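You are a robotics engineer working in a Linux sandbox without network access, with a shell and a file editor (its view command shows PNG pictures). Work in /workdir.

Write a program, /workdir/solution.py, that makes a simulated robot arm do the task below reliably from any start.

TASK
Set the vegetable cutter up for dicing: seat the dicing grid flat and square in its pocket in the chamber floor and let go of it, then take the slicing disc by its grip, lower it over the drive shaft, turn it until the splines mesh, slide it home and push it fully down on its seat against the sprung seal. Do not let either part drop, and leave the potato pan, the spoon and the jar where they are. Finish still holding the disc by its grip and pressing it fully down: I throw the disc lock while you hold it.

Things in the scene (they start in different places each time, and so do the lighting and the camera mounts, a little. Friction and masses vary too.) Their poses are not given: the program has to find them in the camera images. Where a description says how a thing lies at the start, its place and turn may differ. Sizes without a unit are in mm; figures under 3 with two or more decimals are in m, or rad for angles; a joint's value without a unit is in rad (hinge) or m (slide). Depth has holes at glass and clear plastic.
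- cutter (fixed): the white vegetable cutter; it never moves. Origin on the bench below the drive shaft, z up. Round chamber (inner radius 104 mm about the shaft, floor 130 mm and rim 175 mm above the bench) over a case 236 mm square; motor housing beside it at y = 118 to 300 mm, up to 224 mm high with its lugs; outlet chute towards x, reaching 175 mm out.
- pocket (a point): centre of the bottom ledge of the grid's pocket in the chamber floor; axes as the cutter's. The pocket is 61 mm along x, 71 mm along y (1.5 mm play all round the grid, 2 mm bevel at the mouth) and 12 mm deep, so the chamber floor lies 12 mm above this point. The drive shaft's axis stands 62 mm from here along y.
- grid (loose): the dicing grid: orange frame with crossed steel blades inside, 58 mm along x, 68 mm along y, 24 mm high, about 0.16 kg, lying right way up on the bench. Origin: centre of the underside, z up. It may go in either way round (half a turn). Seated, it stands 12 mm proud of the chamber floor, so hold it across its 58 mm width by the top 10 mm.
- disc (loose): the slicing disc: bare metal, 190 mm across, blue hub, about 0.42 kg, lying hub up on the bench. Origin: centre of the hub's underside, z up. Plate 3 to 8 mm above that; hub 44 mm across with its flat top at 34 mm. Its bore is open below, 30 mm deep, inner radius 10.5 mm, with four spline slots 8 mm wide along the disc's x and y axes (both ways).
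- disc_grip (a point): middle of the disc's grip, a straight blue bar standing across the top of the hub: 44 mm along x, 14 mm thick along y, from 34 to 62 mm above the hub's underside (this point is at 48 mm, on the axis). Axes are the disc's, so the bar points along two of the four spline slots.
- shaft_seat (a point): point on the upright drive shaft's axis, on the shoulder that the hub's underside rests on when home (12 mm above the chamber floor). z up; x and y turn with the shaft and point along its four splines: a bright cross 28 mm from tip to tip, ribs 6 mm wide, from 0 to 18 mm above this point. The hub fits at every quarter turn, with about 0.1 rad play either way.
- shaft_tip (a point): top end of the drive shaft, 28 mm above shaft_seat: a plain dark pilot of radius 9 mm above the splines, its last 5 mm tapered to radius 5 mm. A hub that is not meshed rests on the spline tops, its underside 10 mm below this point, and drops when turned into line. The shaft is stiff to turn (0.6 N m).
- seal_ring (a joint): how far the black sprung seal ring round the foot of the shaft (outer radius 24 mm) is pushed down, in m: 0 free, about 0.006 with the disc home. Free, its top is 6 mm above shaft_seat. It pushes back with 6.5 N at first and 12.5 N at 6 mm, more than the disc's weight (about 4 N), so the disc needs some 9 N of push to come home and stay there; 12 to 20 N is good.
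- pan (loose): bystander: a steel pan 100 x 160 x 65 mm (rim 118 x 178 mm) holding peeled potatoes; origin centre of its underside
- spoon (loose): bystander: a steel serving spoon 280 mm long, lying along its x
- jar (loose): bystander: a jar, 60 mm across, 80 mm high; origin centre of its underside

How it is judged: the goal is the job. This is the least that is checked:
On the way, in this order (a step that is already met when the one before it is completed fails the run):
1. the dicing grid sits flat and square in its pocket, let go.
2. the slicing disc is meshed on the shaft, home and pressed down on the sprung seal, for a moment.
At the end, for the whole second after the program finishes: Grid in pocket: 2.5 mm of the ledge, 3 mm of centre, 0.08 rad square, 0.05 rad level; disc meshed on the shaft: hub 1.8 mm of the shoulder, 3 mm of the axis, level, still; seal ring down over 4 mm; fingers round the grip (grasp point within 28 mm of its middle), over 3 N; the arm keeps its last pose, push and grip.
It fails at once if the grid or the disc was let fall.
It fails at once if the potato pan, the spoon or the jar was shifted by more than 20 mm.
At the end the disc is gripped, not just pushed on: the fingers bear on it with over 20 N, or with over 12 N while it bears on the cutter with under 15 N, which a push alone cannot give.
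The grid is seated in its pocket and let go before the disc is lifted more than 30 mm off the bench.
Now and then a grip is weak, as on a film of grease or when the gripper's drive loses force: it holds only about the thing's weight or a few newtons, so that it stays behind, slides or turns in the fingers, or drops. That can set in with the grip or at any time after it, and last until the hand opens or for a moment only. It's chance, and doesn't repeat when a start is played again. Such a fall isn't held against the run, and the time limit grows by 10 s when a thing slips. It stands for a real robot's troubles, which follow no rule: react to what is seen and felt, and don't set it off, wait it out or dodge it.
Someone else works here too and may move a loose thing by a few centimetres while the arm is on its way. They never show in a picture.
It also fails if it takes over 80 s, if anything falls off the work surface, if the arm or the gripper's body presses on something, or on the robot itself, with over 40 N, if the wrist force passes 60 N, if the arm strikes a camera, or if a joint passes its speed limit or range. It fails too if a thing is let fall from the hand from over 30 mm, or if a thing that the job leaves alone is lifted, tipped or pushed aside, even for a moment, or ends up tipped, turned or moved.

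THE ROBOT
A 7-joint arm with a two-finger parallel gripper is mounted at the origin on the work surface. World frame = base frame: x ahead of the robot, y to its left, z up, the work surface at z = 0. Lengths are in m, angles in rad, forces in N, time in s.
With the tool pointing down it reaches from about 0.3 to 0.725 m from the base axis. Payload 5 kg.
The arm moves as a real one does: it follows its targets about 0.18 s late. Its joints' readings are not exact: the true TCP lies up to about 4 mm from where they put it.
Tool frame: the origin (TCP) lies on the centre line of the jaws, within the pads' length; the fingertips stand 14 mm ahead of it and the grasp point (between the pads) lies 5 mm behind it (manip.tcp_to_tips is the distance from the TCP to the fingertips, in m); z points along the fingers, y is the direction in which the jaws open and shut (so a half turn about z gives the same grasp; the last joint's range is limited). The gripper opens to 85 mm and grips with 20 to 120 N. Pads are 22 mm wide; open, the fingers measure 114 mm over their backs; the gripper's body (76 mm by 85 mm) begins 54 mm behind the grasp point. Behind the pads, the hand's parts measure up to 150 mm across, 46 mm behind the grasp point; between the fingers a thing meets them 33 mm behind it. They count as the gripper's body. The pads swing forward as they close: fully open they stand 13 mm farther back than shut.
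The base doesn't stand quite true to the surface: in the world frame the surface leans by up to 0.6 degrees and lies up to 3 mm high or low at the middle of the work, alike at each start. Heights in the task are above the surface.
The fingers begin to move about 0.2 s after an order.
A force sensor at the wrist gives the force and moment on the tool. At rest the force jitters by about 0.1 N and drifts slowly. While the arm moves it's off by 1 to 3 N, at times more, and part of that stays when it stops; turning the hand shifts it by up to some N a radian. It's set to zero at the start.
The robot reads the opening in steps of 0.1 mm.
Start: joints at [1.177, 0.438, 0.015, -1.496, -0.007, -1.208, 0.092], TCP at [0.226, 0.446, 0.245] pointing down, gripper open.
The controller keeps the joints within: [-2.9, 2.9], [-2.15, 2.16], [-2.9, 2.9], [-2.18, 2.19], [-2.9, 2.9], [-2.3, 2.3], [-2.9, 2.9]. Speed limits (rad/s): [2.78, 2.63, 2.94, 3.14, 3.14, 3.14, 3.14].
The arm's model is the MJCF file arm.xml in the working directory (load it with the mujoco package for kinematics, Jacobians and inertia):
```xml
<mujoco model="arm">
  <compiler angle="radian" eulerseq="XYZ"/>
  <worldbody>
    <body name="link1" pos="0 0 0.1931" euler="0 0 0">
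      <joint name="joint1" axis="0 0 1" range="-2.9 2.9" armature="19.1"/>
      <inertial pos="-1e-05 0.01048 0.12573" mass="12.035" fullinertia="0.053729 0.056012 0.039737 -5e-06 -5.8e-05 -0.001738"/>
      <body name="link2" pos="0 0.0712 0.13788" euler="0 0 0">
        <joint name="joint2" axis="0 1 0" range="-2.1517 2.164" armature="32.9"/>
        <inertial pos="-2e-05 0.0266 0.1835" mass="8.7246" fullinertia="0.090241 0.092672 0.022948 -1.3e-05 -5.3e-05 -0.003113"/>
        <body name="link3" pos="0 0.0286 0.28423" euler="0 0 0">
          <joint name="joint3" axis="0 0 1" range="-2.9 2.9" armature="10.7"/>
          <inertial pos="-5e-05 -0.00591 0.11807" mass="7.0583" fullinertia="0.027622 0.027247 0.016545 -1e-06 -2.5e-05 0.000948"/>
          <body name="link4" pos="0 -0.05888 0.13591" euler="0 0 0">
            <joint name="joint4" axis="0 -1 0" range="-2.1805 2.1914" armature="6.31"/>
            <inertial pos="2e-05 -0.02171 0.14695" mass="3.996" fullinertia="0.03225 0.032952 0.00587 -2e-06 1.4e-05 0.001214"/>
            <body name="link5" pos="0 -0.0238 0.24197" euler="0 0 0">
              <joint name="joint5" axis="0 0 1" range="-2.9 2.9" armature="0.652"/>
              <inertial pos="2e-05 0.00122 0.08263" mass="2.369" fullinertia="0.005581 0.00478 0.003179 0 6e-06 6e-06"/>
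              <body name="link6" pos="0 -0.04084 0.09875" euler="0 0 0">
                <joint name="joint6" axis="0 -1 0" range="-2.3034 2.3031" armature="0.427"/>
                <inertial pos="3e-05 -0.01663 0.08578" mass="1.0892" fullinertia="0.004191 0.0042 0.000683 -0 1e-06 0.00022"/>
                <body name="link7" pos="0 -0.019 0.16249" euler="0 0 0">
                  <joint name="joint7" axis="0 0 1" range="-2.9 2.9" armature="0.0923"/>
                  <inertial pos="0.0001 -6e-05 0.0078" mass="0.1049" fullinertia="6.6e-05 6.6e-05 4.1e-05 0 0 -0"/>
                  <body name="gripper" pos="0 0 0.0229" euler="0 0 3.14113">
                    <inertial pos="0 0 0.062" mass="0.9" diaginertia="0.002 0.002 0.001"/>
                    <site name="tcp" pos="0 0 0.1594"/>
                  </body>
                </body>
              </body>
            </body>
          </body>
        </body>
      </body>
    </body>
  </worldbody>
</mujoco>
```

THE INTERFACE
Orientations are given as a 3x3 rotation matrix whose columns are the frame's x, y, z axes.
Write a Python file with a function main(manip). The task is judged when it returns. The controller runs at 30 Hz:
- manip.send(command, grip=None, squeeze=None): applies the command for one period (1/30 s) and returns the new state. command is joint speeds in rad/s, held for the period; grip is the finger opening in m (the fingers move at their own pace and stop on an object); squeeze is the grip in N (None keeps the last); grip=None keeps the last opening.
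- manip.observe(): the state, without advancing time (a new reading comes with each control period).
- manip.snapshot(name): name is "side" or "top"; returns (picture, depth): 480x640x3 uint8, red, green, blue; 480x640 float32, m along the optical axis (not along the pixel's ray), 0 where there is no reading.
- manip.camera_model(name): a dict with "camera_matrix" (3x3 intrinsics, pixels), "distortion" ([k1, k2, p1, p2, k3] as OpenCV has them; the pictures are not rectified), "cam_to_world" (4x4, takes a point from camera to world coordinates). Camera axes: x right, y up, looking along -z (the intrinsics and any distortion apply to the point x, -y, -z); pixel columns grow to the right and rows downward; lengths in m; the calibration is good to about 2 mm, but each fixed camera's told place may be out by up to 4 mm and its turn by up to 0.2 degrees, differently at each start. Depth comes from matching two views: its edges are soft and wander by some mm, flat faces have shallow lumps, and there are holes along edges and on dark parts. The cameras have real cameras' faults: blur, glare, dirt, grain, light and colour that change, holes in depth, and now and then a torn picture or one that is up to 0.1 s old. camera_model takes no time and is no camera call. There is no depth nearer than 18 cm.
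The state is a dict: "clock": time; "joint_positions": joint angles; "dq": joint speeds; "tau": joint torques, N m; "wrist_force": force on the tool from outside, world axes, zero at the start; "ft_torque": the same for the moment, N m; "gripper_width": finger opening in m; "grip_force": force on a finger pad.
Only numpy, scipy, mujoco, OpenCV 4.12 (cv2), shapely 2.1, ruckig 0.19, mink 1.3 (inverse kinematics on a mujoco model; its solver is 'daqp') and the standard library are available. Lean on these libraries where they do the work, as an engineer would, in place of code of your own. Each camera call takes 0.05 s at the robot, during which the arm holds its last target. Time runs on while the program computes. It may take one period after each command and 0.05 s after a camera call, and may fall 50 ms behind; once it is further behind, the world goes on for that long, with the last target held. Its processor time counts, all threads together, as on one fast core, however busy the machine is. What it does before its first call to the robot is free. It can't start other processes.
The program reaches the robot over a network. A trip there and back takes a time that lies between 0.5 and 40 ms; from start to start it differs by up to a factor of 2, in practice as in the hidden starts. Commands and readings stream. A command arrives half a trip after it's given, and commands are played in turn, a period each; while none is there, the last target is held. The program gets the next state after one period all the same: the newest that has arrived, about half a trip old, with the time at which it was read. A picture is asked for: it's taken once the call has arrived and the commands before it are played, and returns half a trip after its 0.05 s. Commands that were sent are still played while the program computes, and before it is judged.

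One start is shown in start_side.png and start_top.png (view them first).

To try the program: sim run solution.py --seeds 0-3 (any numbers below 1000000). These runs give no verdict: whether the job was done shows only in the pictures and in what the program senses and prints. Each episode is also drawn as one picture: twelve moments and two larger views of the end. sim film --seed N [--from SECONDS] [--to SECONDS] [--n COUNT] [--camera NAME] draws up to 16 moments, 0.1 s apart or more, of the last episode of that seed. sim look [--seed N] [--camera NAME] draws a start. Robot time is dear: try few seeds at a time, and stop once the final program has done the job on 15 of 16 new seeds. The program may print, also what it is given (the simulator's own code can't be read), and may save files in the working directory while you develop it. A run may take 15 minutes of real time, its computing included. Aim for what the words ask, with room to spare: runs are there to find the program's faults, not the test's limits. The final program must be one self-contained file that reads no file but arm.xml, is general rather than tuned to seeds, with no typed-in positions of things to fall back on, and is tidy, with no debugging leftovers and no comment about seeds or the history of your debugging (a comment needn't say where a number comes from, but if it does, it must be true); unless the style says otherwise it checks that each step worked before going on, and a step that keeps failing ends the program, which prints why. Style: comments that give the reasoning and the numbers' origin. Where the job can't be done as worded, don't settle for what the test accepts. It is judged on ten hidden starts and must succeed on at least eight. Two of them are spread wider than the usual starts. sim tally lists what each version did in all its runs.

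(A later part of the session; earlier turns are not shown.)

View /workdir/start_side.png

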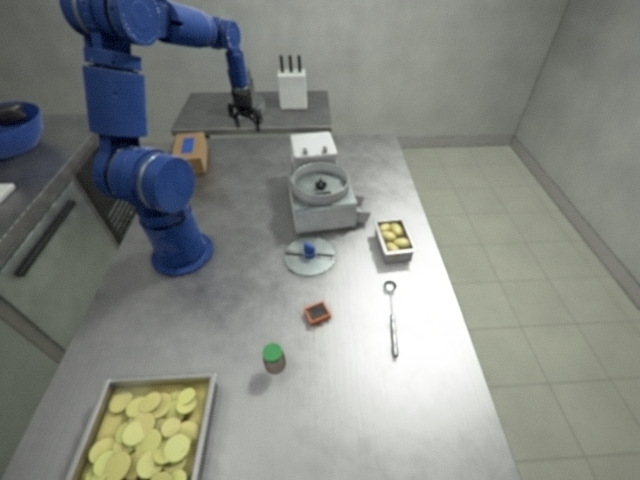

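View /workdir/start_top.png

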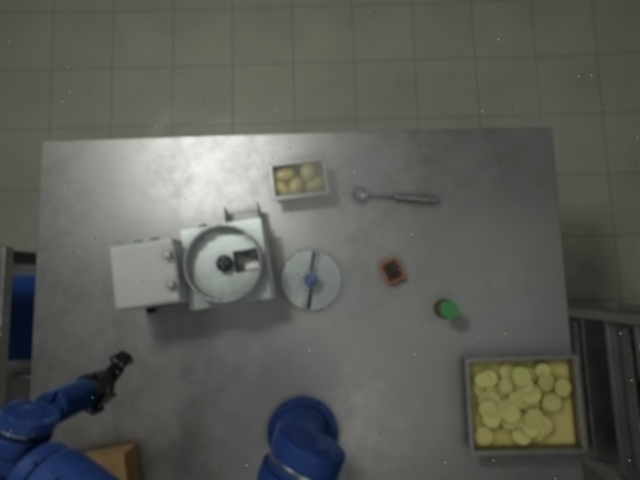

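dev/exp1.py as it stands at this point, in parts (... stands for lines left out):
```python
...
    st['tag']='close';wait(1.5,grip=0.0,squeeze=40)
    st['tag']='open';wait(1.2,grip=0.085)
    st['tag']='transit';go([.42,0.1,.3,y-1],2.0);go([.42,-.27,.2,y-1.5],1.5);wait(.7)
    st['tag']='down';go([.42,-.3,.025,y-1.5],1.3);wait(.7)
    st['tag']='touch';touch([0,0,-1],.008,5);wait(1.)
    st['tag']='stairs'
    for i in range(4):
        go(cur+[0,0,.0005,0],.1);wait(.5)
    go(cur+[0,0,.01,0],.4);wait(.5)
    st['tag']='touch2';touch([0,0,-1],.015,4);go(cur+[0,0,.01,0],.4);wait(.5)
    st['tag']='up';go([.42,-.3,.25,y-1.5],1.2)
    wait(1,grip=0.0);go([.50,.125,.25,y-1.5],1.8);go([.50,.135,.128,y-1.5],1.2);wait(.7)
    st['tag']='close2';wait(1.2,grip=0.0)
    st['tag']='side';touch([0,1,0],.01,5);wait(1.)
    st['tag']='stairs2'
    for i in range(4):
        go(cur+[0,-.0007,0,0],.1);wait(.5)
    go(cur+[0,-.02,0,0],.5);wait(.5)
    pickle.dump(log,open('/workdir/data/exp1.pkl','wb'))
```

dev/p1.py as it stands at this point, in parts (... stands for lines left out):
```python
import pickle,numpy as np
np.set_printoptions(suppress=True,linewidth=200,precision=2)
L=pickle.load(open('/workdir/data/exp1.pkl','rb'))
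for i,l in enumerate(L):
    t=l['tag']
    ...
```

```bash
cd /workdir; python - <<'E'
s=open('dev/exp1.py').read()
s=s.replace("        return s\n","        pickle.dump(log[-1],fh);fh.flush()\n        return s\n",1).replace("log=[];","fh=open('/workdir/data/exp1.pkl','wb');log=[];")
s=s.replace("    pickle.dump(log,open('/workdir/data/exp1.pkl','wb'))\n","")
s=s.replace("go([.42,-.3,.025,y-1.5],1.3)","go([.42,-.3,.012,y-1.5],1.3)").replace(".008,5)",".005,3)")
s=s.replace("go(cur+[0,0,.0005,0],.1)","go(cur+[0,0,.0003,0],.1)")
s=s.replace("touch([0,0,-1],.015,4);go(cur+[0,0,.01,0],.4)","touch([0,0,-1],.008,3);step(cur+[0,0,.0025,0]);wait(.5);go(cur+[0,0,.01,0],.4)")
s=s.replace("go([.50,.125,.25,y-1.5],1.8);go([.50,.135,.128,y-1.5],1.2)","go([.555,.015,.25,y-1.5],1.8);go([.555,.015,.128,y-1.5],1.2)").replace("touch([0,1,0],.01,5)","touch([0.28,.96,0],.006,3)").replace("cur+[0,-.0007,0,0]","cur+[-.0001,-.0004,0,0]")
open('dev/exp1.py','w').write(s)
s=open('dev/p1.py').read()
s=s.replace("L=pickle.load(open('/workdir/data/exp1.pkl','rb'))","""L=[];f=open('/workdir/data/exp1.pkl','rb')
while 1:
    try:L.append(pickle.load(f))
    except EOFError:break""")
open('dev/p1.py','w').write(s)
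E
sim run dev/exp1.py --seeds 0; python dev/p1.py
```

```text
seed 0: ran (34.28 s)
  peaks (forces smoothed over 0.04 s; joint_speed as a share of its limit): {'wrist_N': 37.23, 'joint_speed': 0.38}
  printed:
    [[ 4.51750988e-01  8.92143850e-01 -6.28595387e-04]
     [ 8.92143036e-01 -4.51751425e-01 -1.20539104e-03]
     [-1.35935107e-03 -1.62604031e-05 -9.99999076e-01]] [0.22569423 0.44574232 0.24478446]
seed 0 drawn, picture: /workdir/pics/film_8_0.png
1 run
0.03 hold [225.7 445.7 244.8] [0.04 0.02 0.02] [ 0.2  0.1 -0. ] [-0.01 -0.01 -0.  ] 85.4 0
0.23 hold [225.7 445.7 244.8] [-0.16 -0.64  0.22] [-0.4  0.1 -0.1] [0.   0.02 0.  ] 85.4 0
0.33 close [225.7 445.7 244.8] [ 0.29 -1.63  0.52] [-0.2 -0.3 -0.2] [-0.03  0.02 -0.01] 85.4 0
0.43 close [225.7 445.7 244.8] [ 0.31 -0.94  1.11] [-0.1 -0.2  0.1] [-0.  0. -0.] 85.4 0
0.53 close [225.7 445.7 244.8] [ 0.19 -0.26  1.5 ] [-0.2  0.1 -0.5] [-0.   -0.   -0.01] 83.1 0
0.63 close [225.7 445.7 244.8] [ 0.07 -0.14  1.5 ] [-0.2 -0.  -0.3] [-0. -0.  0.] 69.7 0
0.73 close [225.7 445.7 244.8] [ 0.03 -0.08  1.56] [-0.2 -0.1 -0.2] [-0.02 -0.01 -0.  ] 55.3 0
0.83 close [225.7 445.7 244.8] [-0.04  0.08  1.62] [-0.1 -0.1 -0. ] [-0.    0.   -0.01] 40.1 0
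0.93 close [225.7 445.7 244.8] [-0.05  0.1   1.36] [-0.1 -0.1 -0.3] [ 0.01  0.01 -0.01] 24.2 0
1.03 close [225.7 445.7 244.8] [-0.15  0.02  0.69] [ 0.1  0.1 -0. ] [-0.01 -0.01 -0.  ] 8.4 0
1.13 close [225.7 445.7 244.8] [-0.2  -0.03  0.34] [ 0.1  0.1 -0.1] [ 0. -0. -0.] 0.0 0
1.23 close [225.7 445.7 244.8] [-0.14  0.06  0.34] [-0.1 -0.4 -0.3] [-0.03  0.01  0.  ] 0.0 0
1.33 close [225.7 445.7 244.8] [0.01 0.54 0.33] [-0.1  0.   0. ] [-0.  0. -0.] 0.0 0
1.43 close [225.7 445.7 244.8] [0.01 0.55 0.35] [-0.  -0.2  0.1] [-0.01 -0.    0.  ] 0.0 0
1.53 close [225.7 445.7 244.8] [0.29 0.36 0.38] [-0.2  0.1 -0. ] [-0.01 -0.   -0.  ] 0.0 0
1.63 close [225.7 445.7 244.8] [0.7  0.02 0.43] [-0.  -0.1  0.2] [ 0.01  0.   -0.01] 0.0 0
1.73 close [225.7 445.7 244.8] [0.7  0.01 0.43] [-0.1  0.  -0.1] [-0.01  0.02 -0.  ] 0.0 0
1.83 open [225.7 445.7 244.8] [0.72 0.02 0.44] [-0.  -0.  -0.2] [-0.01  0.01 -0.  ] 0.0 0
1.93 open [225.7 445.7 244.8] [0.72 0.05 0.43] [0.1 0.1 0.1] [-0.01  0.01  0.01] 0.0 0
2.03 open [225.7 445.7 244.8] [0.7  0.03 0.42] [0.1 0.1 0. ] [0.01 0.01 0.01] 2.5 0
2.13 open [225.7 445.7 244.8] [0.75 0.   0.44] [0.1 0.  0. ] [-0.01  0.01  0.  ] 17.1 0
2.23 open [225.7 445.7 244.8] [0.7 0.  0.4] [-0.   0.1  0. ] [ 0.01 -0.   -0.01] 32.0 0
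2.33 open [225.7 445.7 244.8] [0.72 0.03 0.46] [0.1 0.2 0. ] [-0.01 -0.02 -0.01] 47.0 0
2.43 open [225.7 445.7 244.8] [ 0.69 -0.    0.43] [-0.  0. -0.] [ 0. -0.  0.] 61.7 0
2.53 open [225.7 445.7 244.8] [0.72 0.04 0.45] [-0.1  0.1  0.1] [ 0.  0. -0.] 75.6 0
2.63 open [225.7 445.7 244.8] [0.72 0.03 0.47] [-0.1  0.2  0.1] [-0.01  0.01 -0.01] 85.0 0
2.73 open [225.7 445.7 244.8] [0.74 0.   0.42] [-0.   0.1 -0.1] [0.   0.   0.01] 85.0 0
2.83 open [225.7 445.7 244.8] [0.72 0.02 0.44] [ 0.1  0.1 -0. ] [-0.01 -0.01  0.01] 85.0 0
2.93 open [225.7 445.7 244.8] [0.7  0.02 0.43] [ 0.1  0.  -0.1] [ 0.02 -0.01 -0.  ] 85.0 0
3.03 transit [225.7 445.7 244.8] [0.72 0.04 0.45] [ 0.1 -0.  -0.2] [-0. -0. -0.] 85.0 0
3.23 transit [228.3 441.2 245.5] [-1.87  4.6  -0.29] [-0.   0.  -0.3] [0.01 0.   0.  ] 85.0 0
3.43 transit [239.6 421.  248.7] [-10.98  21.65  -4.32] [-0.4  1.1  0.4] [0.07 0.02 0.  ] 85.0 0
3.63 transit [261.8 381.5 255. ] [-19.49  34.94  -6.74] [-0.5  0.1 -1.7] [ 0.03 -0.    0.  ] 85.0 0
3.83 transit [293.  325.9 263.9] [-26.56  49.5   -7.03] [ 2.2 -0.2  0.5] [ 0.01 -0.04 -0.02] 85.0 0
4.03 transit [328.9 262.1 274.1] [-29.9   58.64  -8.11] [ 1.8 -0.4  0.9] [-0.03 -0.07 -0.01] 85.0 0
4.23 transit [363.8 199.9 284. ] [-27.24  58.97  -7.35] [ 3.9 -3.1  0.8] [-0.08 -0.13 -0.04] 85.0 0
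4.43 transit [392.5 149.  292.2] [-24.2   46.63  -8.01] [ 4.  -3.3 -0.2] [-0.13 -0.16 -0.06] 85.0 0
4.63 transit [411.1 115.9 297.5] [-15.79  29.98  -3.91] [ 6.8 -4.1 -0.3] [-0.16 -0.2  -0.06] 85.0 0
4.83 transit [419.  101.8 299.7] [-6.37 12.38  0.88] [ 6.5 -5.2 -0.2] [-0.2  -0.23 -0.07] 85.0 0
5.03 transit [420. 100. 300.] [-0.85  1.7   1.23] [ 6.5 -5.3 -0.1] [-0.19 -0.22 -0.07] 85.0 0
5.23 transit [420.   89.1 297.1] [ 0.05 10.59  3.1 ] [ 6.2 -5.   0.1] [-0.14 -0.2  -0.07] 85.0 0
5.43 transit [420.   45.  285.1] [ 0.73 39.23 11.54] [ 6.3 -4.2  0.3] [-0.11 -0.23 -0.05] 85.0 0
5.63 transit [420.  -31.9 264.3] [ 0.4  68.19 16.82] [ 5.3 -4.1 -0.1] [-0.13 -0.23 -0.07] 85.0 0
5.83 transit [ 420.  -123.2  239.7] [ 2.01 82.16 25.77] [ 7.3 -7.3  0.1] [-0.19 -0.23 -0.09] 85.0 0
6.03 transit [ 420.  -204.1  217.8] [-2.06 74.09 21.53] [ 6.8 -7.8  0.2] [-0.27 -0.21 -0.1 ] 85.0 0
6.23 transit [ 420.  -254.4  204.2] [-3.38 47.18 13.33] [ 5.7 -9.9  0.2] [-0.35 -0.23 -0.1 ] 85.0 0
6.43 transit [ 420.  -269.7  200.1] [-4.95 15.96  3.65] [ 5.9 -9.8 -0.8] [-0.36 -0.21 -0.1 ] 85.0 0
6.63 transit [ 420. -270.  200.] [-2.23  2.11  0.65] [ 6.6 -9.2 -0. ] [-0.33 -0.22 -0.1 ] 85.0 0
6.83 transit [ 420. -270.  200.] [-0.1   0.92  1.63] [ 6.6 -9.   0.1] [-0.3  -0.23 -0.1 ] 85.0 0
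7.03 transit [ 420. -270.  200.] [0.12 0.21 0.96] [ 6.9 -9.3 -0. ] [-0.31 -0.23 -0.11] 85.0 0
7.23 down [ 420. -270.  200.] [-0.24 -0.52  0.49] [ 6.7 -8.8  0. ] [-0.3  -0.21 -0.11] 85.0 0
7.43 down [ 420.  -271.3  191.8] [0.46 0.2  8.49] [ 6.5 -8.7  0.2] [-0.31 -0.22 -0.11] 85.0 0
7.63 down [ 420.  -276.3  160.5] [ 4.22  1.43 30.44] [ 6.8 -9.1  0.8] [-0.29 -0.23 -0.11] 85.0 0
7.83 down [ 420.  -284.3  110.5] [ 2.64  4.76 45.72] [ 6.9 -8.5  0.7] [-0.29 -0.22 -0.11] 85.0 0
8.03 down [ 420.  -292.5   58.9] [ 2.55  5.06 47.86] [ 6.7 -9.7 -0.3] [-0.31 -0.23 -0.11] 85.0 0
8.23 down [ 420.  -298.1   23.6] [ 1.33  3.34 32.95] [ 6.6 -9.   0.4] [-0.3  -0.22 -0.11] 85.0 0
8.43 down [ 420.  -300.    12.2] [ 0.19  0.92 10.96] [ 6.1 -9.8 -0.5] [-0.3  -0.23 -0.12] 85.0 0
8.63 down [ 420. -300.   12.] [0.96 0.09 1.89] [ 6.8 -9.5 -0.5] [-0.31 -0.22 -0.11] 85.0 0
8.83 down [ 420. -300.   12.] [ 1.69 -0.34  1.8 ] [ 6.7 -9.1  0.1] [-0.3  -0.21 -0.11] 85.0 0
9.03 down [ 420. -300.   12.] [ 1.51 -0.19  1.37] [ 6.8 -9.3  0.5] [-0.3  -0.23 -0.12] 85.0 0
9.23 touch [ 420.  -300.    11.8] [0.84 0.13 0.48] [ 6.7 -9.1  0. ] [-0.3  -0.22 -0.11] 85.0 0
9.27 touch [ 420.  -300.    11.7] [0.83 0.13 0.64] [ 6.9 -9.1  0.1] [-0.3  -0.21 -0.11] 85.0 0
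9.30 touch [ 420.  -300.    11.5] [0.83 0.12 0.8 ] [ 6.7 -9.2  0.1] [-0.3  -0.23 -0.1 ] 85.0 0
9.33 touch [ 420.  -300.    11.3] [0.88 0.11 0.96] [ 6.8 -9.1  0.1] [-0.3  -0.22 -0.12] 85.0 0
9.37 touch [ 420.  -300.    11.2] [0.9  0.09 1.11] [ 6.9 -9.2  0. ] [-0.3  -0.23 -0.11] 85.0 0
9.40 touch [ 420. -300.   11.] [0.99 0.06 1.28] [ 6.7 -9.2  0.2] [-0.3  -0.21 -0.1 ] 85.0 0
9.43 touch [ 420.  -300.    10.8] [1.02 0.03 1.43] [ 6.8 -9.2  0.2] [-0.31 -0.23 -0.11] 85.0 0
9.47 touch [ 420.  -300.    10.7] [ 1.17 -0.06  1.63] [ 6.8 -9.3  0.4] [-0.3  -0.23 -0.1 ] 85.0 0
9.50 touch [ 420.  -300.    10.5] [ 1.16 -0.04  1.64] [ 6.5 -9.1  0.1] [-0.31 -0.23 -0.11] 85.0 0
9.53 touch [ 420.  -300.    10.3] [ 1.12 -0.03  1.57] [ 6.9 -9.2 -0.1] [-0.3  -0.24 -0.1 ] 85.0 0
9.57 touch [ 420.  -300.    10.2] [1.07 0.   1.47] [ 6.9 -9.2  0.3] [-0.3  -0.23 -0.12] 85.0 0
9.60 touch [ 420. -300.   10.] [1.02 0.02 1.34] [ 7.1 -9.2  0.4] [-0.29 -0.23 -0.1 ] 85.0 0
9.63 touch [ 420.  -300.     9.8] [ 0.83 -0.08  1.23] [ 7.1 -9.2  0.1] [-0.31 -0.23 -0.1 ] 85.0 0
9.67 touch [ 420.  -300.     9.7] [ 0.69 -0.17  1.12] [ 6.6 -9.4  0.2] [-0.31 -0.22 -0.11] 85.0 0
9.70 touch [ 420.  -300.     9.5] [ 0.66 -0.22  1.07] [ 6.7 -9.3  0.1] [-0.32 -0.23 -0.1 ] 85.0 0
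9.73 touch [ 420.  -300.     9.3] [ 0.61 -0.32  1.09] [ 6.7 -9.2 -0. ] [-0.29 -0.23 -0.1 ] 85.0 0
9.77 touch [ 420.  -300.     9.2] [ 0.6  -0.36  1.1 ] [ 6.6 -9.2  0.2] [-0.32 -0.23 -0.11] 85.0 0
9.80 touch [ 420. -300.    9.] [ 0.63 -0.35  1.14] [ 6.7 -9.1  0.1] [-0.31 -0.23 -0.11] 85.0 0
9.83 touch [ 420.  -300.     8.8] [ 0.69 -0.41  1.22] [ 6.7 -9.3  0.2] [-0.31 -0.22 -0.11] 85.0 0
9.87 touch [ 420.  -300.     8.7] [ 0.73 -0.4   1.25] [ 6.7 -9.3 -0. ] [-0.3  -0.22 -0.11] 85.0 0
9.90 touch [ 420.  -300.     8.5] [ 0.76 -0.45  1.3 ] [ 6.6 -9.1  0.1] [-0.32 -0.23 -0.11] 85.0 0
9.93 touch [ 420.  -300.     8.3] [ 0.76 -0.47  1.34] [ 6.8 -9.3  0.1] [-0.32 -0.26 -0.11] 85.0 0
9.97 touch [ 420.  -300.     8.2] [ 0.67 -0.36  1.31] [ 6.4 -9.3 -0.1] [-0.31 -0.22 -0.12] 85.0 0
10.00 touch [ 420. -300.    8.] [ 0.44 -0.26  1.25] [ 6.8 -9.1  0. ] [-0.32 -0.22 -0.1 ] 85.0 0
10.03 touch [ 420.  -300.     7.8] [ 0.24 -0.16  1.16] [ 6.8 -8.9 -0.2] [-0.3  -0.21 -0.11] 85.0 0
10.07 touch [ 420.  -300.     7.7] [ 0.16 -0.07  1.13] [ 6.6 -9.2  0.1] [-0.31 -0.23 -0.11] 85.0 0
10.10 touch [ 420.  -300.     7.5] [ 0.16 -0.11  1.14] [ 6.8 -9.3  0.2] [-0.3  -0.23 -0.11] 85.0 0
10.13 touch [ 420.  -300.     7.3] [ 0.2  -0.11  1.15] [ 6.9 -9.2 -0.1] [-0.31 -0.23 -0.1 ] 85.0 0
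10.17 touch [ 420.  -300.     7.2] [ 0.21 -0.08  1.12] [ 6.6 -9.   0.2] [-0.3  -0.23 -0.11] 85.0 0
10.20 touch [ 420. -300.    7.] [ 0.19 -0.1   1.12] [ 6.7 -9.1  0.1] [-0.31 -0.23 -0.12] 85.0 0
10.23 touch [ 420.  -300.     6.8] [ 0.24 -0.14  1.15] [ 6.6 -9.1  0.2] [-0.31 -0.23 -0.1 ] 85.0 0
10.27 touch [ 420.  -300.     6.7] [ 0.24 -0.15  1.16] [ 6.6 -9.1  0. ] [-0.3  -0.23 -0.11] 85.0 0
10.30 touch [ 420.  -300.     6.5] [ 0.25 -0.13  1.14] [ 6.8 -9.4  0.3] [-0.31 -0.23 -0.1 ] 85.0 0
10.33 touch [ 420.  -300.     6.3] [ 0.27 -0.14  1.14] [ 6.9 -9.2  0. ] [-0.32 -0.23 -0.11] 85.0 0
10.37 touch [ 420.  -300.     6.2] [ 0.34 -0.14  1.15] [ 6.7 -9.3  0.1] [-0.31 -0.22 -0.12] 85.0 0
10.40 touch [ 420. -300.    6.] [ 0.27 -0.14  1.15] [ 6.7 -9.1  0.2] [-0.31 -0.22 -0.1 ] 85.0 0
10.43 touch [ 420.  -300.     5.8] [ 0.32 -0.18  1.17] [ 6.9 -9.2  0.1] [-0.31 -0.22 -0.11] 85.0 0
10.47 touch [ 420.  -300.     5.7] [ 0.31 -0.15  1.16] [ 7.  -9.   0.3] [-0.32 -0.24 -0.11] 85.0 0
10.50 touch [ 420.  -300.     5.5] [ 0.31 -0.15  1.16] [ 6.9 -9.1  0.3] [-0.3  -0.23 -0.12] 85.0 0
10.53 touch [ 420.  -300.     5.3] [ 0.33 -0.2   1.19] [ 6.9 -9.1  0.2] [-0.32 -0.23 -0.1 ] 85.0 0
10.57 touch [ 420.  -300.     5.2] [ 0.34 -0.23  1.21] [ 6.7 -9.3  0.1] [-0.3  -0.23 -0.11] 85.0 0
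10.60 touch [ 420. -300.    5.] [ 0.38 -0.21  1.21] [ 7.  -9.1  0.3] [-0.31 -0.24 -0.1 ] 85.0 0
10.63 touch [ 420.  -300.     4.8] [ 0.37 -0.21  1.18] [ 6.9 -9.3  0.3] [-0.32 -0.24 -0.11] 85.0 0
10.67 touch [ 420.  -300.     4.7] [ 0.41 -0.24  1.21] [ 7.  -9.2  0.4] [-0.3  -0.24 -0.11] 85.0 0
10.70 touch [ 420.  -300.     4.5] [ 0.39 -0.22  1.21] [ 7.  -9.2  0.3] [-0.3  -0.22 -0.1 ] 85.0 0
10.73 touch [ 420.  -300.     4.3] [ 0.38 -0.22  1.2 ] [ 6.8 -9.3  0. ] [-0.3  -0.24 -0.1 ] 85.0 0
10.77 touch [ 420.  -300.     4.2] [ 0.42 -0.23  1.2 ] [ 6.6 -9.1  0.4] [-0.3  -0.24 -0.1 ] 85.0 0
10.80 touch [ 420. -300.    4.] [ 0.43 -0.27  1.23] [ 6.6 -9.3  0.2] [-0.3  -0.22 -0.11] 85.0 0
10.83 touch [ 420.  -300.     3.8] [ 0.43 -0.27  1.25] [ 6.7 -9.3  0.1] [-0.3  -0.23 -0.11] 85.0 0
10.87 touch [ 420.  -300.     3.7] [ 0.48 -0.24  1.22] [ 6.7 -9.2  0.2] [-0.29 -0.22 -0.11] 85.0 0
10.90 touch [ 420.  -300.     3.5] [ 0.48 -0.27  1.23] [ 6.9 -9.1  0.3] [-0.32 -0.23 -0.1 ] 85.0 0
10.93 touch [ 420.  -300.     3.3] [ 0.5  -0.31  1.27] [ 6.9 -9.3  0. ] [-0.31 -0.22 -0.11] 85.0 0
10.97 touch [ 420.  -300.     3.2] [ 0.55 -0.26  1.25] [ 6.8 -9.   0.2] [-0.3  -0.24 -0.11] 85.0 0
11.00 touch [ 420. -300.    3.] [ 0.5  -0.29  1.24] [ 7.  -9.1 -0. ] [-0.3  -0.21 -0.11] 85.0 0
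11.03 touch [ 420.  -300.     2.8] [ 0.55 -0.28  1.25] [ 6.8 -9.3  0.2] [-0.3  -0.22 -0.1 ] 85.0 0
11.07 touch [ 420.  -300.     2.7] [ 0.52 -0.33  1.28] [ 6.9 -9.   0.1] [-0.3  -0.22 -0.11] 85.0 0
11.10 touch [ 420.  -300.     2.5] [ 0.51 -0.3   1.25] [ 6.8 -9.4  0.1] [-0.3  -0.23 -0.11] 85.0 0
11.13 touch [ 420.  -300.     2.3] [ 0.56 -0.35  1.28] [ 6.8 -9.4  0.1] [-0.29 -0.23 -0.11] 85.0 0
11.17 touch [ 420.  -300.     2.2] [ 0.57 -0.36  1.27] [ 6.4 -9.   0.1] [-0.31 -0.24 -0.1 ] 85.0 0
11.20 touch [ 420. -300.    2.] [ 0.59 -0.35  1.3 ] [ 6.6 -9.  -0. ] [-0.31 -0.23 -0.1 ] 85.0 0
11.23 touch [ 420.  -300.     1.8] [ 0.53 -0.35  1.26] [ 6.7 -8.9  0.1] [-0.3  -0.22 -0.11] 85.0 0
11.27 touch [ 420.  -300.     1.7] [ 0.62 -0.34  1.27] [ 6.6 -9.1  0.2] [-0.31 -0.21 -0.11] 85.0 0
11.30 touch [ 420.  -300.     1.5] [ 0.63 -0.36  1.31] [ 6.6 -9.3  0.2] [-0.31 -0.23 -0.09] 85.0 0
11.33 touch [ 420.  -300.     1.3] [ 0.62 -0.36  1.29] [ 6.5 -9.2  0. ] [-0.32 -0.22 -0.11] 85.0 0
11.37 touch [ 420.  -300.     1.2] [ 0.67 -0.38  1.32] [ 6.5 -9.2  0.1] [-0.31 -0.21 -0.11] 85.0 0
11.40 touch [ 420. -300.    1.] [ 0.63 -0.37  1.3 ] [ 6.6 -9.2  0.1] [-0.31 -0.22 -0.1 ] 85.0 0
11.43 touch [ 420.  -300.     0.8] [ 0.68 -0.37  1.33] [ 6.7 -9.  -0.1] [-0.29 -0.23 -0.11] 85.0 0
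11.47 touch [ 420.  -300.     0.7] [ 0.64 -0.4   1.31] [ 6.6 -9.2 -0.2] [-0.3  -0.22 -0.1 ] 85.0 0
11.50 touch [ 420.  -300.     0.5] [ 0.69 -0.36  1.3 ] [ 6.6 -9.1 -0.3] [-0.31 -0.22 -0.1 ] 85.0 0
11.53 touch [ 420.  -300.     0.3] [ 0.74 -0.36  1.32] [ 6.6 -9.2  0.2] [-0.3  -0.24 -0.11] 85.0 0
11.57 touch [ 420.  -300.     0.2] [ 0.68 -0.42  1.31] [ 6.6 -9.   0.1] [-0.31 -0.22 -0.1 ] 85.0 0
11.60 touch [ 420. -300.   -0.] [ 0.74 -0.41  1.34] [ 6.6 -9.1  0.1] [-0.3  -0.24 -0.11] 85.0 0
11.63 touch [ 420.  -300.    -0.2] [ 0.7  -0.39  1.31] [ 6.6 -9.2  0.4] [-0.31 -0.22 -0.1 ] 85.0 0
11.67 touch [ 420.  -300.    -0.3] [ 0.68 -0.42  1.31] [ 6.6 -9.3  0.2] [-0.3  -0.23 -0.12] 85.0 0
11.70 touch [ 420.  -300.    -0.5] [ 0.71 -0.43  1.32] [ 6.6 -9.2  0. ] [-0.3  -0.23 -0.1 ] 85.0 0
11.73 touch [ 420.  -300.    -0.7] [ 0.73 -0.45  1.35] [ 7.  -9.2  0.1] [-0.31 -0.22 -0.1 ] 85.0 0
11.77 touch [ 420.  -300.    -0.8] [ 0.72 -0.45  1.35] [ 6.7 -9.3  0.1] [-0.3  -0.23 -0.11] 85.0 0
11.80 touch [ 420. -300.   -1.] [ 0.72 -0.46  1.34] [ 6.8 -9.1  0.2] [-0.3  -0.21 -0.12] 85.0 0
11.83 touch [ 420.  -300.    -1.2] [ 0.76 -0.42  1.36] [ 6.6 -9.3  0. ] [-0.33 -0.22 -0.12] 85.0 0
11.87 touch [ 420.  -300.    -1.3] [ 0.81 -0.3   1.33] [  5.4 -10.3   5.8] [-0.76  0.08 -0.14] 85.0 3
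11.90 touch [ 420.  -300.    -1.3] [ 0.79 -0.33  1.26] [ 5.1 -9.5 15.3] [-1.05  0.37 -0.18] 85.0 8
11.93 touch [ 420.  -300.    -1.3] [ 0.77 -0.45  1.23] [ 7.  -6.5 17.6] [-0.55  0.06 -0.17] 85.0 9
11.97 touch [ 420.  -300.    -1.3] [ 0.75 -0.55  1.24] [ 8.5 -2.6 16.5] [ 0.17 -0.29 -0.15] 85.0 8
12.00 touch [ 420.  -300.    -1.3] [ 0.73 -0.58  1.23] [ 8.6 -1.6 17.6] [ 0.34 -0.26 -0.13] 85.0 9
12.03 touch [ 420.  -300.    -1.3] [ 0.71 -0.54  1.19] [ 8.4 -1.5 18.8] [ 0.36 -0.24 -0.14] 85.0 9
12.07 touch [ 420.  -300.    -1.3] [ 0.74 -0.54  1.2 ] [ 8.4 -1.3 19.9] [ 0.41 -0.21 -0.14] 85.0 10
12.10 touch [ 420.  -300.    -1.3] [ 0.78 -0.51  1.21] [ 8.  -1.1 20.3] [ 0.43 -0.19 -0.14] 85.0 10
12.13 touch [ 420.  -300.    -1.3] [ 0.75 -0.54  1.22] [ 7.9 -0.9 20.5] [ 0.44 -0.17 -0.13] 85.0 10
12.17 touch [ 420.  -300.    -1.3] [ 0.72 -0.54  1.18] [ 7.9 -0.9 20.7] [ 0.44 -0.14 -0.15] 85.0 10
12.20 touch [ 420.  -300.    -1.3] [ 0.73 -0.52  1.2 ] [ 8.  -0.8 21. ] [ 0.44 -0.15 -0.14] 85.0 10
12.23 touch [ 420.  -300.    -1.3] [ 0.77 -0.52  1.18] [ 7.9 -0.7 21.1] [ 0.46 -0.13 -0.14] 85.0 11
12.27 touch [ 420.  -300.    -1.3] [ 0.75 -0.53  1.19] [ 7.8 -1.  21.2] [ 0.47 -0.13 -0.14] 85.0 11
< truncated lines 161-273 >
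...11] 85.0 0
18.83 touch2 [ 420.  -300.    10.4] [-0.09 -0.5  -1.63] [ 6.6 -8.5  0.2] [-0.3  -0.23 -0.11] 85.0 0
18.87 touch2 [ 420.  -300.    10.4] [ 0.03 -0.53 -1.01] [ 6.7 -8.8 -0. ] [-0.3  -0.23 -0.1 ] 85.0 0
18.90 touch2 [ 420.  -300.    10.4] [ 0.08 -0.58 -0.56] [ 6.9 -9.2  0. ] [-0.32 -0.25 -0.1 ] 85.0 0
18.93 touch2 [ 420.  -300.    10.4] [ 0.06 -0.58 -0.33] [ 7.  -9.1 -0.1] [-0.31 -0.24 -0.11] 85.0 0
18.97 touch2 [ 420.  -300.    10.4] [-0.01 -0.53 -0.18] [ 6.7 -9.  -0. ] [-0.29 -0.24 -0.11] 85.0 0
19.00 touch2 [ 420.  -300.    10.4] [-0.11 -0.51 -0.13] [ 6.8 -9.5  0. ] [-0.29 -0.25 -0.11] 85.0 0
19.03 touch2 [ 420.  -300.    10.4] [-0.16 -0.44 -0.11] [ 6.8 -9.2 -0.1] [-0.29 -0.24 -0.09] 85.0 0
19.07 touch2 [ 420.  -300.    10.4] [-0.24 -0.42 -0.13] [ 6.8 -9.2 -0.1] [-0.3  -0.22 -0.11] 85.0 0
19.10 touch2 [ 420.  -300.    10.4] [-0.29 -0.36 -0.14] [ 7.  -9.  -0.1] [-0.29 -0.24 -0.11] 85.0 0
19.23 up [ 420.  -300.    13.1] [-0.58 -0.45 -2.86] [ 6.8 -9.   0.2] [-0.31 -0.22 -0.12] 85.0 0
19.43 up [ 420.  -300.    42.7] [ -2.09   0.45 -26.57] [ 6.4 -8.8 -0.9] [-0.3  -0.22 -0.11] 85.0 0
19.63 up [ 420.  -300.   105.4] [ -1.75   0.27 -55.14] [ 6.2 -8.2 -0.8] [-0.3  -0.22 -0.11] 85.0 0
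19.83 up [ 420.  -300.   178.5] [ -0.52  -0.52 -64.3 ] [ 5.6 -9.8 -1.4] [-0.29 -0.23 -0.1 ] 85.0 0
20.03 up [ 420.  -300.   231.7] [  1.09  -1.45 -46.15] [ 6.6 -9.5  0.1] [-0.3  -0.24 -0.12] 85.0 0
20.23 up [ 420.  -300.   249.6] [  1.49  -1.68 -14.91] [ 6.  -9.3  0.6] [-0.3  -0.21 -0.12] 85.0 0
20.43 up [ 420. -300.  250.] [ 0.36 -1.01 -0.27] [ 6.9 -9.1  0.2] [-0.3  -0.22 -0.1 ] 85.0 0
20.63 up [ 420. -300.  250.] [-0.5  -0.51  0.78] [ 7.  -9.3 -0.1] [-0.3  -0.24 -0.1 ] 69.4 0
20.83 up [ 420. -300.  250.] [-0.24 -0.65  1.16] [ 6.9 -9.1  0.3] [-0.3  -0.23 -0.1 ] 39.5 0
21.03 up [ 420. -300.  250.] [-0.15 -0.7   1.29] [ 6.9 -9.  -0. ] [-0.3  -0.24 -0.1 ] 8.0 0
21.23 up [ 420. -300.  250.] [-0.1  -0.76  1.35] [ 7.1 -9.   0.1] [-0.31 -0.24 -0.1 ] 0.0 0
21.43 up [ 420.5 -298.9  250. ] [ 0.11 -1.19  1.22] [ 6.9 -9.   0. ] [-0.29 -0.23 -0.1 ] 0.0 0
21.63 up [ 426.4 -285.1  250. ] [ -5.45 -14.44   1.19] [ 6.6 -9.4 -0. ] [-0.34 -0.2  -0.11] 0.0 0
21.83 up [ 441.4 -250.2  250. ] [-13.72 -32.41  -1.18] [ 7.8 -9.3  0.1] [-0.34 -0.23 -0.1 ] 0.0 0
22.03 up [ 464.6 -196.   250. ] [-21.64 -47.65  -1.15] [ 6.  -9.2  0.7] [-0.33 -0.23 -0.11] 0.0 0
22.23 up [ 492.2 -131.6  250. ] [-25.48 -57.57  -0.44] [  6.  -10.1   0.9] [-0.33 -0.22 -0.11] 0.0 0
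22.43 up [518.9 -69.3 250. ] [-25.08 -56.11   1.92] [ 6.4 -8.1  0.3] [-0.29 -0.21 -0.12] 0.0 0
22.63 up [539.7 -20.8 250. ] [-18.83 -43.91   2.72] [ 5.6 -9.7  0.5] [-0.27 -0.23 -0.11] 0.0 0
22.83 up [551.5   6.9 250. ] [-11.39 -24.75   1.89] [ 7.9 -7.9 -0.5] [-0.26 -0.23 -0.1 ] 0.0 0
23.03 up [554.9  14.8 250. ] [-3.69 -7.36  1.36] [ 6.5 -8.4  0.3] [-0.28 -0.24 -0.11] 0.0 0
23.23 up [555.   15.  248.6] [-0.48 -1.54  1.8 ] [ 6.6 -8.8  0.2] [-0.3  -0.21 -0.11] 0.0 0
23.43 up [555.   15.  233.5] [-0.33 -1.06 15.69] [ 5.8 -9.   0.6] [-0.31 -0.16 -0.11] 0.0 0
23.63 up [555.   15.  201.6] [ 1.33 -0.14 29.62] [ 7.3 -8.6  0.1] [-0.29 -0.23 -0.11] 0.0 0
23.83 up [555.   15.  164.4] [ 0.66 -0.06 33.95] [ 7.9 -8.9  0.4] [-0.31 -0.23 -0.11] 0.0 0
24.03 up [555.   15.  137.3] [-0.01 -0.06 25.36] [ 5.9 -8.8 -0.6] [-0.3  -0.24 -0.11] 0.0 0
24.23 up [555.   15.  128.2] [-0.42 -0.08  9.19] [ 7.5 -8.7 -0.3] [-0.31 -0.23 -0.11] 0.0 0
24.43 up [555.  15. 128.] [ 0.32 -0.08  1.75] [ 6.8 -9.3  0.2] [-0.31 -0.23 -0.11] 0.0 0
24.63 up [555.  15. 128.] [0.81 0.38 1.28] [ 6.7 -8.9  0.1] [-0.3  -0.23 -0.1 ] 0.0 0
24.83 up [555.  15. 128.] [0.77 0.36 1.16] [ 6.6 -9.   0.3] [-0.32 -0.23 -0.11] 0.0 0
26.23 side [555.1  15.2 128. ] [0.36 0.76 0.11] [ 6.8 -9.1  0.1] [-0.31 -0.22 -0.1 ] 0.0 0
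26.27 side [555.1  15.4 128. ] [0.29 0.53 0.11] [ 6.7 -9.1  0.1] [-0.3  -0.23 -0.12] 0.0 0
26.30 side [555.2  15.6 128. ] [0.22 0.37 0.11] [ 6.8 -9.  -0. ] [-0.3  -0.22 -0.12] 0.0 0
26.33 side [555.2  15.8 128. ] [0.16 0.15 0.09] [ 6.8 -9.   0.1] [-0.29 -0.22 -0.11] 0.0 0
26.37 side [555.3  16.  128. ] [0.11 0.01 0.11] [ 6.7 -9.1  0.1] [-0.32 -0.23 -0.1 ] 0.0 0
26.40 side [555.3  16.2 128. ] [ 0.02 -0.22  0.09] [ 6.8 -9.1  0.2] [-0.3  -0.23 -0.12] 0.0 0
26.43 side [555.4  16.3 128. ] [ 0.02 -0.4   0.09] [ 6.8 -9.3  0.1] [-0.32 -0.22 -0.1 ] 0.0 0
26.47 side [555.4  16.5 128. ] [-0.05 -0.44  0.08] [ 6.9 -9.1  0.2] [-0.29 -0.23 -0.1 ] 0.0 0
26.50 side [555.5  16.7 128. ] [-0.13 -0.37  0.1 ] [ 6.7 -9.   0.3] [-0.29 -0.23 -0.1 ] 0.0 0
26.53 side [555.6  16.9 128. ] [-0.15 -0.37  0.1 ] [ 6.8 -9.   0. ] [-0.3  -0.22 -0.11] 0.0 0
26.57 side [555.6  17.1 128. ] [-0.23 -0.35  0.1 ] [ 6.8 -9.2  0.1] [-0.3  -0.22 -0.1 ] 0.0 0
26.60 side [555.7  17.3 128. ] [-0.35 -0.36  0.09] [ 6.5 -9.   0.3] [-0.31 -0.22 -0.11] 0.0 0
26.63 side [555.7  17.5 128. ] [-0.39 -0.3   0.09] [ 6.7 -8.9 -0. ] [-0.32 -0.23 -0.11] 0.0 0
26.67 side [555.8  17.7 128. ] [-0.42 -0.28  0.09] [ 6.8 -8.9  0.1] [-0.31 -0.21 -0.1 ] 0.0 0
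26.70 side [555.8  17.9 128. ] [-0.5  -0.31  0.08] [ 6.7 -8.9 -0. ] [-0.31 -0.22 -0.11] 0.0 0
26.73 side [555.9  18.1 128. ] [-0.55 -0.36  0.11] [ 6.6 -9.2  0.1] [-0.31 -0.22 -0.11] 0.0 0
26.77 side [556.   18.3 128. ] [-0.63 -0.4   0.03] [ 6.7 -9.3 -0.1] [-0.31 -0.23 -0.12] 0.0 0
26.80 side [556.   18.5 128. ] [-0.79 -0.49 -0.19] [ 6.6 -9.1  0.1] [-0.3  -0.24 -0.11] 0.0 0
26.83 side [556.1  18.6 128. ] [-0.95 -0.72 -0.4 ] [ 6.4 -9.1  0.1] [-0.32 -0.22 -0.11] 0.0 0
26.87 side [556.1  18.8 128. ] [-1.11 -1.08 -0.55] [ 6.3 -9.2 -0. ] [-0.3  -0.23 -0.09] 0.0 0
26.90 side [556.2  19.  128. ] [-1.3  -1.36 -0.76] [ 6.5 -9.3 -0. ] [-0.31 -0.22 -0.1 ] 0.0 0
26.93 side [556.2  19.2 128. ] [-1.45 -1.56 -0.87] [ 6.8 -9.1 -0. ] [-0.3  -0.23 -0.11] 0.0 0
26.97 side [556.3  19.4 128. ] [-1.53 -1.64 -0.98] [ 6.6 -9.2  0.1] [-0.32 -0.23 -0.11] 0.0 0
27.00 side [556.3  19.6 128. ] [-1.58 -1.66 -1.  ] [ 6.5 -9.1  0.2] [-0.31 -0.22 -0.09] 0.0 0
27.03 side [556.4  19.8 128. ] [-1.55 -1.67 -0.99] [ 6.6 -9.4  0.2] [-0.32 -0.23 -0.1 ] 0.0 0
27.07 side [556.5  20.  128. ] [-1.26 -1.63 -0.82] [ 6.9 -9.2 -0.2] [-0.3  -0.22 -0.1 ] 0.0 0
27.10 side [556.5  20.2 128. ] [-0.8  -1.6  -0.52] [ 7.1 -9.1 -0.1] [-0.32 -0.23 -0.11] 0.0 0
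27.13 side [556.6  20.4 128. ] [-0.35 -1.54 -0.24] [ 6.9 -9.1  0.1] [-0.3  -0.23 -0.11] 0.0 0
27.17 side [556.6  20.6 128. ] [ 0.07 -1.47  0.  ] [ 6.7 -9.3  0.1] [-0.3  -0.23 -0.11] 0.0 0
27.20 side [556.7  20.8 128. ] [ 0.37 -1.41  0.18] [ 6.5 -9.2  0.2] [-0.31 -0.24 -0.1 ] 0.0 0
27.23 side [556.7  21.  128. ] [ 0.58 -1.37  0.3 ] [ 6.8 -8.9 -0.1] [-0.31 -0.23 -0.11] 0.0 0
27.27 side [556.8  21.1 128. ] [ 0.68 -1.4   0.36] [ 6.9 -9.   0.1] [-0.31 -0.22 -0.11] 0.0 0
27.30 side [556.8  21.3 128. ] [ 0.8  -1.37  0.4 ] [ 7.  -9.1 -0.2] [-0.3  -0.22 -0.11] 0.0 0
27.33 side [556.9  21.5 128. ] [ 0.88 -1.39  0.42] [ 6.9 -8.9 -0.2] [-0.29 -0.22 -0.11] 0.0 0
27.37 side [557.   21.7 128. ] [ 0.92 -1.37  0.42] [ 6.8 -9.  -0.2] [-0.29 -0.22 -0.11] 0.0 0
27.40 side [557.   21.9 128. ] [ 1.01 -1.35  0.44] [ 6.9 -9.1  0.1] [-0.31 -0.23 -0.11] 0.0 0
27.43 side [557.1  22.1 128. ] [ 1.12 -1.34  0.46] [ 6.9 -9.1  0.2] [-0.3  -0.23 -0.11] 0.0 0
27.47 side [557.1  22.3 128. ] [ 1.09 -1.36  0.45] [ 7.3 -8.8  0.3] [-0.3  -0.26 -0.1 ] 0.0 0
27.50 side [557.2  22.5 128. ] [ 0.71 -1.39  0.45] [ 6.8 -8.8  0.3] [-0.31 -0.21 -0.12] 0.0 0
27.53 side [557.2  22.7 128. ] [ 0.45 -1.37  0.46] [ 6.8 -9.   0.2] [-0.3  -0.22 -0.11] 0.0 0
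27.57 side [557.3  22.9 128. ] [ 0.43 -1.41  0.53] [ 6.8 -9.   0.2] [-0.31 -0.24 -0.12] 0.0 0
27.60 side [557.4  23.1 128. ] [ 0.44 -1.45  0.52] [ 6.8 -9.   0.2] [-0.31 -0.23 -0.11] 0.0 0
27.63 side [557.4  23.3 128. ] [ 0.36 -1.45  0.51] [ 6.7 -8.9  0.2] [-0.31 -0.23 -0.11] 0.0 0
27.67 side [557.5  23.4 128. ] [ 0.33 -1.48  0.53] [ 6.6 -9.   0. ] [-0.3  -0.22 -0.11] 0.0 0
27.70 side [557.5  23.6 128. ] [ 0.3  -1.44  0.54] [ 6.8 -9.1  0. ] [-0.31 -0.22 -0.11] 0.0 0
27.73 side [557.6  23.8 128. ] [ 0.28 -1.42  0.53] [ 6.7 -9.   0. ] [-0.31 -0.23 -0.1 ] 0.0 0
27.77 side [557.6  24.  128. ] [ 0.26 -1.46  0.57] [ 6.8 -8.9  0.2] [-0.31 -0.22 -0.1 ] 0.0 0
27.80 side [557.7  24.2 128. ] [ 0.26 -1.43  0.56] [ 6.8 -8.9  0.1] [-0.31 -0.23 -0.11] 0.0 0
27.83 side [557.7  24.4 128. ] [ 0.2  -1.44  0.56] [ 6.5 -8.9  0. ] [-0.31 -0.22 -0.12] 0.0 0
27.87 side [557.8  24.6 128. ] [ 0.19 -1.44  0.58] [ 6.6 -9.3  0.2] [-0.31 -0.23 -0.11] 0.0 0
27.90 side [557.9  24.8 128. ] [ 0.23 -1.46  0.59] [ 6.8 -9.3  0.1] [-0.31 -0.23 -0.1 ] 0.0 0
27.93 side [557.9  25.  128. ] [ 0.17 -1.46  0.58] [ 6.5 -9.3  0.1] [-0.3  -0.22 -0.12] 0.0 0
27.97 side [558.   25.2 128. ] [ 0.17 -1.44  0.57] [ 6.6 -9.2 -0. ] [-0.3  -0.22 -0.12] 0.0 0
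28.00 side [558.   25.4 128. ] [ 0.16 -1.47  0.61] [ 6.7 -9.   0.2] [-0.3  -0.22 -0.1 ] 0.0 0
28.03 side [558.1  25.6 128. ] [ 0.14 -1.46  0.6 ] [ 6.8 -9.   0.4] [-0.31 -0.22 -0.11] 0.0 0
28.07 side [558.1  25.8 128. ] [ 0.13 -1.43  0.61] [ 6.8 -9.2  0.2] [-0.3  -0.23 -0.11] 0.0 0
28.10 side [558.2  25.9 128. ] [ 0.15 -1.43  0.6 ] [ 6.9 -9.1  0.1] [-0.31 -0.23 -0.12] 0.0 0
28.13 side [558.2  26.1 128. ] [ 0.13 -1.43  0.62] [ 6.7 -8.9  0.2] [-0.31 -0.22 -0.11] 0.0 0
28.17 side [558.3  26.3 128. ] [ 0.15 -1.43  0.61] [ 6.9 -8.9  0.1] [-0.3  -0.23 -0.11] 0.0 0
28.20 side [558.4  26.5 128. ] [ 0.1  -1.47  0.6 ] [ 6.6 -9.  -0.1] [-0.31 -0.22 -0.11] 0.0 0
28.23 side [558.4  26.7 128. ] [ 0.11 -1.43  0.55] [ 6.6 -9.1 -0. ] [-0.3  -0.22 -0.11] 0.0 0
28.27 side [558.5  26.9 128. ] [ 0.12 -1.44  0.62] [ 6.5 -9.  -0.2] [-0.3  -0.23 -0.11] 0.0 0
28.30 side [558.5  27.1 128. ] [ 0.09 -1.45  0.61] [ 6.6 -8.9  0.1] [-0.31 -0.23 -0.11] 0.0 0
28.33 side [558.6  27.3 128. ] [ 0.11 -1.45  0.6 ] [ 6.7 -8.9  0.1] [-0.33 -0.23 -0.11] 0.0 0
28.37 side [558.6  27.5 128. ] [ 0.1  -1.43  0.57] [ 6.6 -9.   0.2] [-0.31 -0.23 -0.11] 0.0 0
28.40 side [558.7  27.7 128. ] [ 0.14 -1.44  0.62] [ 6.7 -9.1  0.2] [-0.29 -0.22 -0.1 ] 0.0 0
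28.43 side [558.8  27.9 128. ] [ 0.11 -1.44  0.59] [ 6.5 -9.1  0.1] [-0.31 -0.23 -0.12] 0.0 0
28.47 side [558.8  28.1 128. ] [ 0.12 -1.44  0.65] [ 6.7 -9.1  0.1] [-0.3  -0.23 -0.12] 0.0 0
28.50 side [558.9  28.2 128. ] [ 0.1  -1.47  0.61] [ 6.5 -9.6  0.2] [-0.35 -0.21 -0.1 ] 0.0 0
28.53 side [558.9  28.4 128. ] [ 0.06 -1.5   0.59] [  6.2 -12.    1.5] [-0.66 -0.14 -0.1 ] -0.0 0
28.57 side [559.   28.6 128. ] [ 0.01 -1.67  0.62] [  5.7 -12.6   1.8] [-0.7  -0.08 -0.08] -0.0 0
28.60 side [559.   28.6 128. ] [ 0.01 -1.69  0.64] [  5.4 -12.7   1.8] [-0.73 -0.01 -0.07] -0.0 0
28.63 side [559.   28.6 128. ] [ 0.04 -1.64  0.68] [  4.8 -14.7   3. ] [-0.96  0.05 -0.07] -0.0 0
28.67 side [559.   28.6 128. ] [ 0.05 -1.64  0.67] [  4.4 -16.1   3.4] [-1.13  0.12 -0.05] -0.0 0
28.70 side [559.   28.6 128. ] [ 0.05 -1.63  0.7 ] [  4.1 -17.    3.6] [-1.25  0.14 -0.05] -0.0 0
28.73 side [559.   28.6 128. ] [ 0.05 -1.59  0.72] [  3.8 -17.1   4.2] [-1.26  0.18 -0.04] -0.0 0
28.77 side [559.   28.6 128. ] [ 0.05 -1.63  0.71] [  3.6 -17.6   4.1] [-1.32  0.18 -0.03] -0.0 0
28.80 side [559.   28.6 128. ] [ 0.05 -1.66  0.73] [  3.7 -17.6   4.1] [-1.32  0.2  -0.03] -0.0 0
28.83 side [559.   28.6 128. ] [ 0.03 -1.66  0.73] [  3.7 -17.5   4.1] [-1.33  0.2  -0.02] -0.0 0
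28.87 side [559.   28.6 128. ] [ 0.04 -1.59  0.71] [  3.6 -17.4   4.3] [-1.32  0.21 -0.03] -0.0 0
28.90 side [559.   28.6 128. ] [ 0.02 -1.63  0.73] [  3.5 -17.7   4.2] [-1.32  0.21 -0.02] -0.0 0
28.93 side [559.   28.6 128. ] [ 0.05 -1.63  0.72] [  3.6 -17.5   4. ] [-1.31  0.2  -0.02] -0.0 0
28.97 side [559.   28.6 128. ] [ 0.02 -1.64  0.71] [  3.7 -17.5   4.1] [-1.32  0.2  -0.02] -0.0 0
29.00 side [559.   28.6 128. ] [ 0.02 -1.6   0.71] [  3.7 -17.5   4.1] [-1.32  0.22 -0.03] -0.0 0
29.03 side [559.   28.6 128. ] [ 0.03 -1.61  0.72] [  3.5 -17.6   4.1] [-1.31  0.21 -0.03] -0.0 0
29.07 side [559.   28.6 128. ] [ 0.03 -1.61  0.71] [  3.5 -17.7   4.1] [-1.31  0.21 -0.04] -0.0 0
29.10 side [559.   28.6 128. ] [ 0.05 -1.62  0.72] [  3.4 -17.5   4.1] [-1.32  0.2  -0.03] -0.0 0
29.13 side [559.   28.6 128. ] [ 0.03 -1.63  0.75] [  3.4 -17.6   4.1] [-1.33  0.21 -0.03] -0.0 0
29.17 side [559.   28.6 128. ] [ 0.02 -1.63  0.71] [  3.5 -17.6   4. ] [-1.32  0.21 -0.04] -0.0 0
29.20 side [559.   28.6 128. ] [ 0.01 -1.59  0.68] [  3.5 -17.6   4.2] [-1.31  0.21 -0.02] -0.0 0
29.23 side [559.   28.6 128. ] [ 0.02 -1.67  0.72] [  3.5 -17.4   4.1] [-1.31  0.21 -0.02] -0.0 0
29.27 side [559.   28.6 128. ] [ 0.01 -1.65  0.7 ] [  3.5 -17.5   4.1] [-1.32  0.2  -0.02] -0.0 0
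29.30 side [559.   28.6 128. ] [ 0.01 -1.64  0.69] [  3.6 -17.5   3.9] [-1.32  0.21 -0.02] -0.0 0
29.33 side [559.   28.6 128. ] [ 0.03 -1.63  0.7 ] [  3.4 -17.6   4.1] [-1.31  0.21 -0.03] -0.0 0
29.37 side [559.   28.6 128. ] [ 0.01 -1.62  0.68] [  3.5 -17.5   4.1] [-1.32  0.2  -0.03] -0.0 0
29.40 side [559.   28.6 128. ] [ 0.02 -1.64  0.73] [  3.6 -17.6   4.1] [-1.31  0.21 -0.03] -0.0 0
29.43 side [559.   28.6 128. ] [ 0.03 -1.63  0.75] [  3.5 -17.6   4.1] [-1.32  0.2  -0.02] -0.0 0
29.47 side [559.   28.6 128. ] [ 0.05 -1.61  0.73] [  3.5 -17.4   4.3] [-1.31  0.21 -0.02] -0.0 0
29.50 side [559.   28.6 128. ] [ 0.07 -1.59  0.71] [  3.5 -17.3   4.2] [-1.33  0.21 -0.02] -0.0 0
29.53 side [559.   28.6 128. ] [ 0.02 -1.59  0.69] [  3.5 -17.4   4. ] [-1.31  0.21 -0.02] -0.0 0
29.57 side [559.   28.6 128. ] [ 0.04 -1.63  0.74] [  3.5 -17.6   4. ] [-1.31  0.22 -0.02] -0.0 0
29.63 stairs2 [558.9  28.3 128. ] [ 0.1  -1.32  0.72] [  3.5 -17.6   4. ] [-1.33  0.22 -0.04] -0.0 0
29.83 stairs2 [558.9  28.2 128. ] [ 0.14 -1.21  0.73] [  3.4 -17.5   4. ] [-1.32  0.22 -0.02] -0.0 0
30.03 stairs2 [558.9  28.2 128. ] [ 0.12 -1.21  0.72] [  3.5 -17.5   4.1] [-1.32  0.22 -0.04] -0.0 0
30.23 stairs2 [558.8  27.9 128. ] [ 0.2  -0.93  0.74] [  3.4 -17.6   4. ] [-1.32  0.22 -0.02] -0.0 0
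30.43 stairs2 [558.8  27.8 128. ] [ 0.26 -0.81  0.74] [  3.5 -17.7   4.1] [-1.31  0.2  -0.03] -0.0 0
30.63 stairs2 [558.8  27.8 128. ] [ 0.25 -0.81  0.74] [  3.4 -17.7   4.1] [-1.32  0.2  -0.03] -0.0 0
30.83 stairs2 [558.7  27.5 128. ] [ 0.33 -0.53  0.74] [  3.6 -17.5   4.1] [-1.32  0.23 -0.03] -0.0 0
31.03 stairs2 [558.7  27.4 128. ] [ 0.36 -0.41  0.73] [  3.4 -17.5   4.1] [-1.31  0.21 -0.02] -0.0 0
31.23 stairs2 [558.7  27.4 128. ] [ 0.34 -0.43  0.71] [  3.7 -17.3   4.1] [-1.31  0.21 -0.02] -0.0 0
31.43 stairs2 [558.6  27.1 128. ] [ 0.42 -0.09  0.74] [  3.6 -17.6   4. ] [-1.32  0.21 -0.02] -0.0 0
31.63 stairs2 [558.6  27.  128. ] [0.46 0.01 0.72] [  3.6 -17.6   4.1] [-1.31  0.21 -0.03] -0.0 0
31.83 stairs2 [558.6  27.  128. ] [ 0.46 -0.06  0.72] [  3.6 -17.5   4.1] [-1.32  0.22 -0.03] -0.0 0
32.03 stairs2 [558.6  26.6 128. ] [0.42 0.35 0.71] [  3.6 -17.5   4.1] [-1.33  0.21 -0.03] -0.0 0
32.23 stairs2 [558.6  15.8 128. ] [ 0.47 11.14  0.73] [  6.3 -12.2   3.9] [-0.62 -0.17 -0.11] -0.0 0
32.43 stairs2 [558.6   7.1 128. ] [0.91 9.72 0.74] [ 6.5 -9.5  0.3] [-0.31 -0.23 -0.1 ] 0.0 0
32.63 stairs2 [558.6   7.  128. ] [ 1.09 -0.52  0.71] [ 7.1 -9.7  0.2] [-0.33 -0.23 -0.11] 0.0 0
32.83 stairs2 [558.6   7.  128. ] [-0.33 -1.04 -0.07] [ 6.7 -9.1  0.2] [-0.3  -0.22 -0.11] 0.0 0
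```

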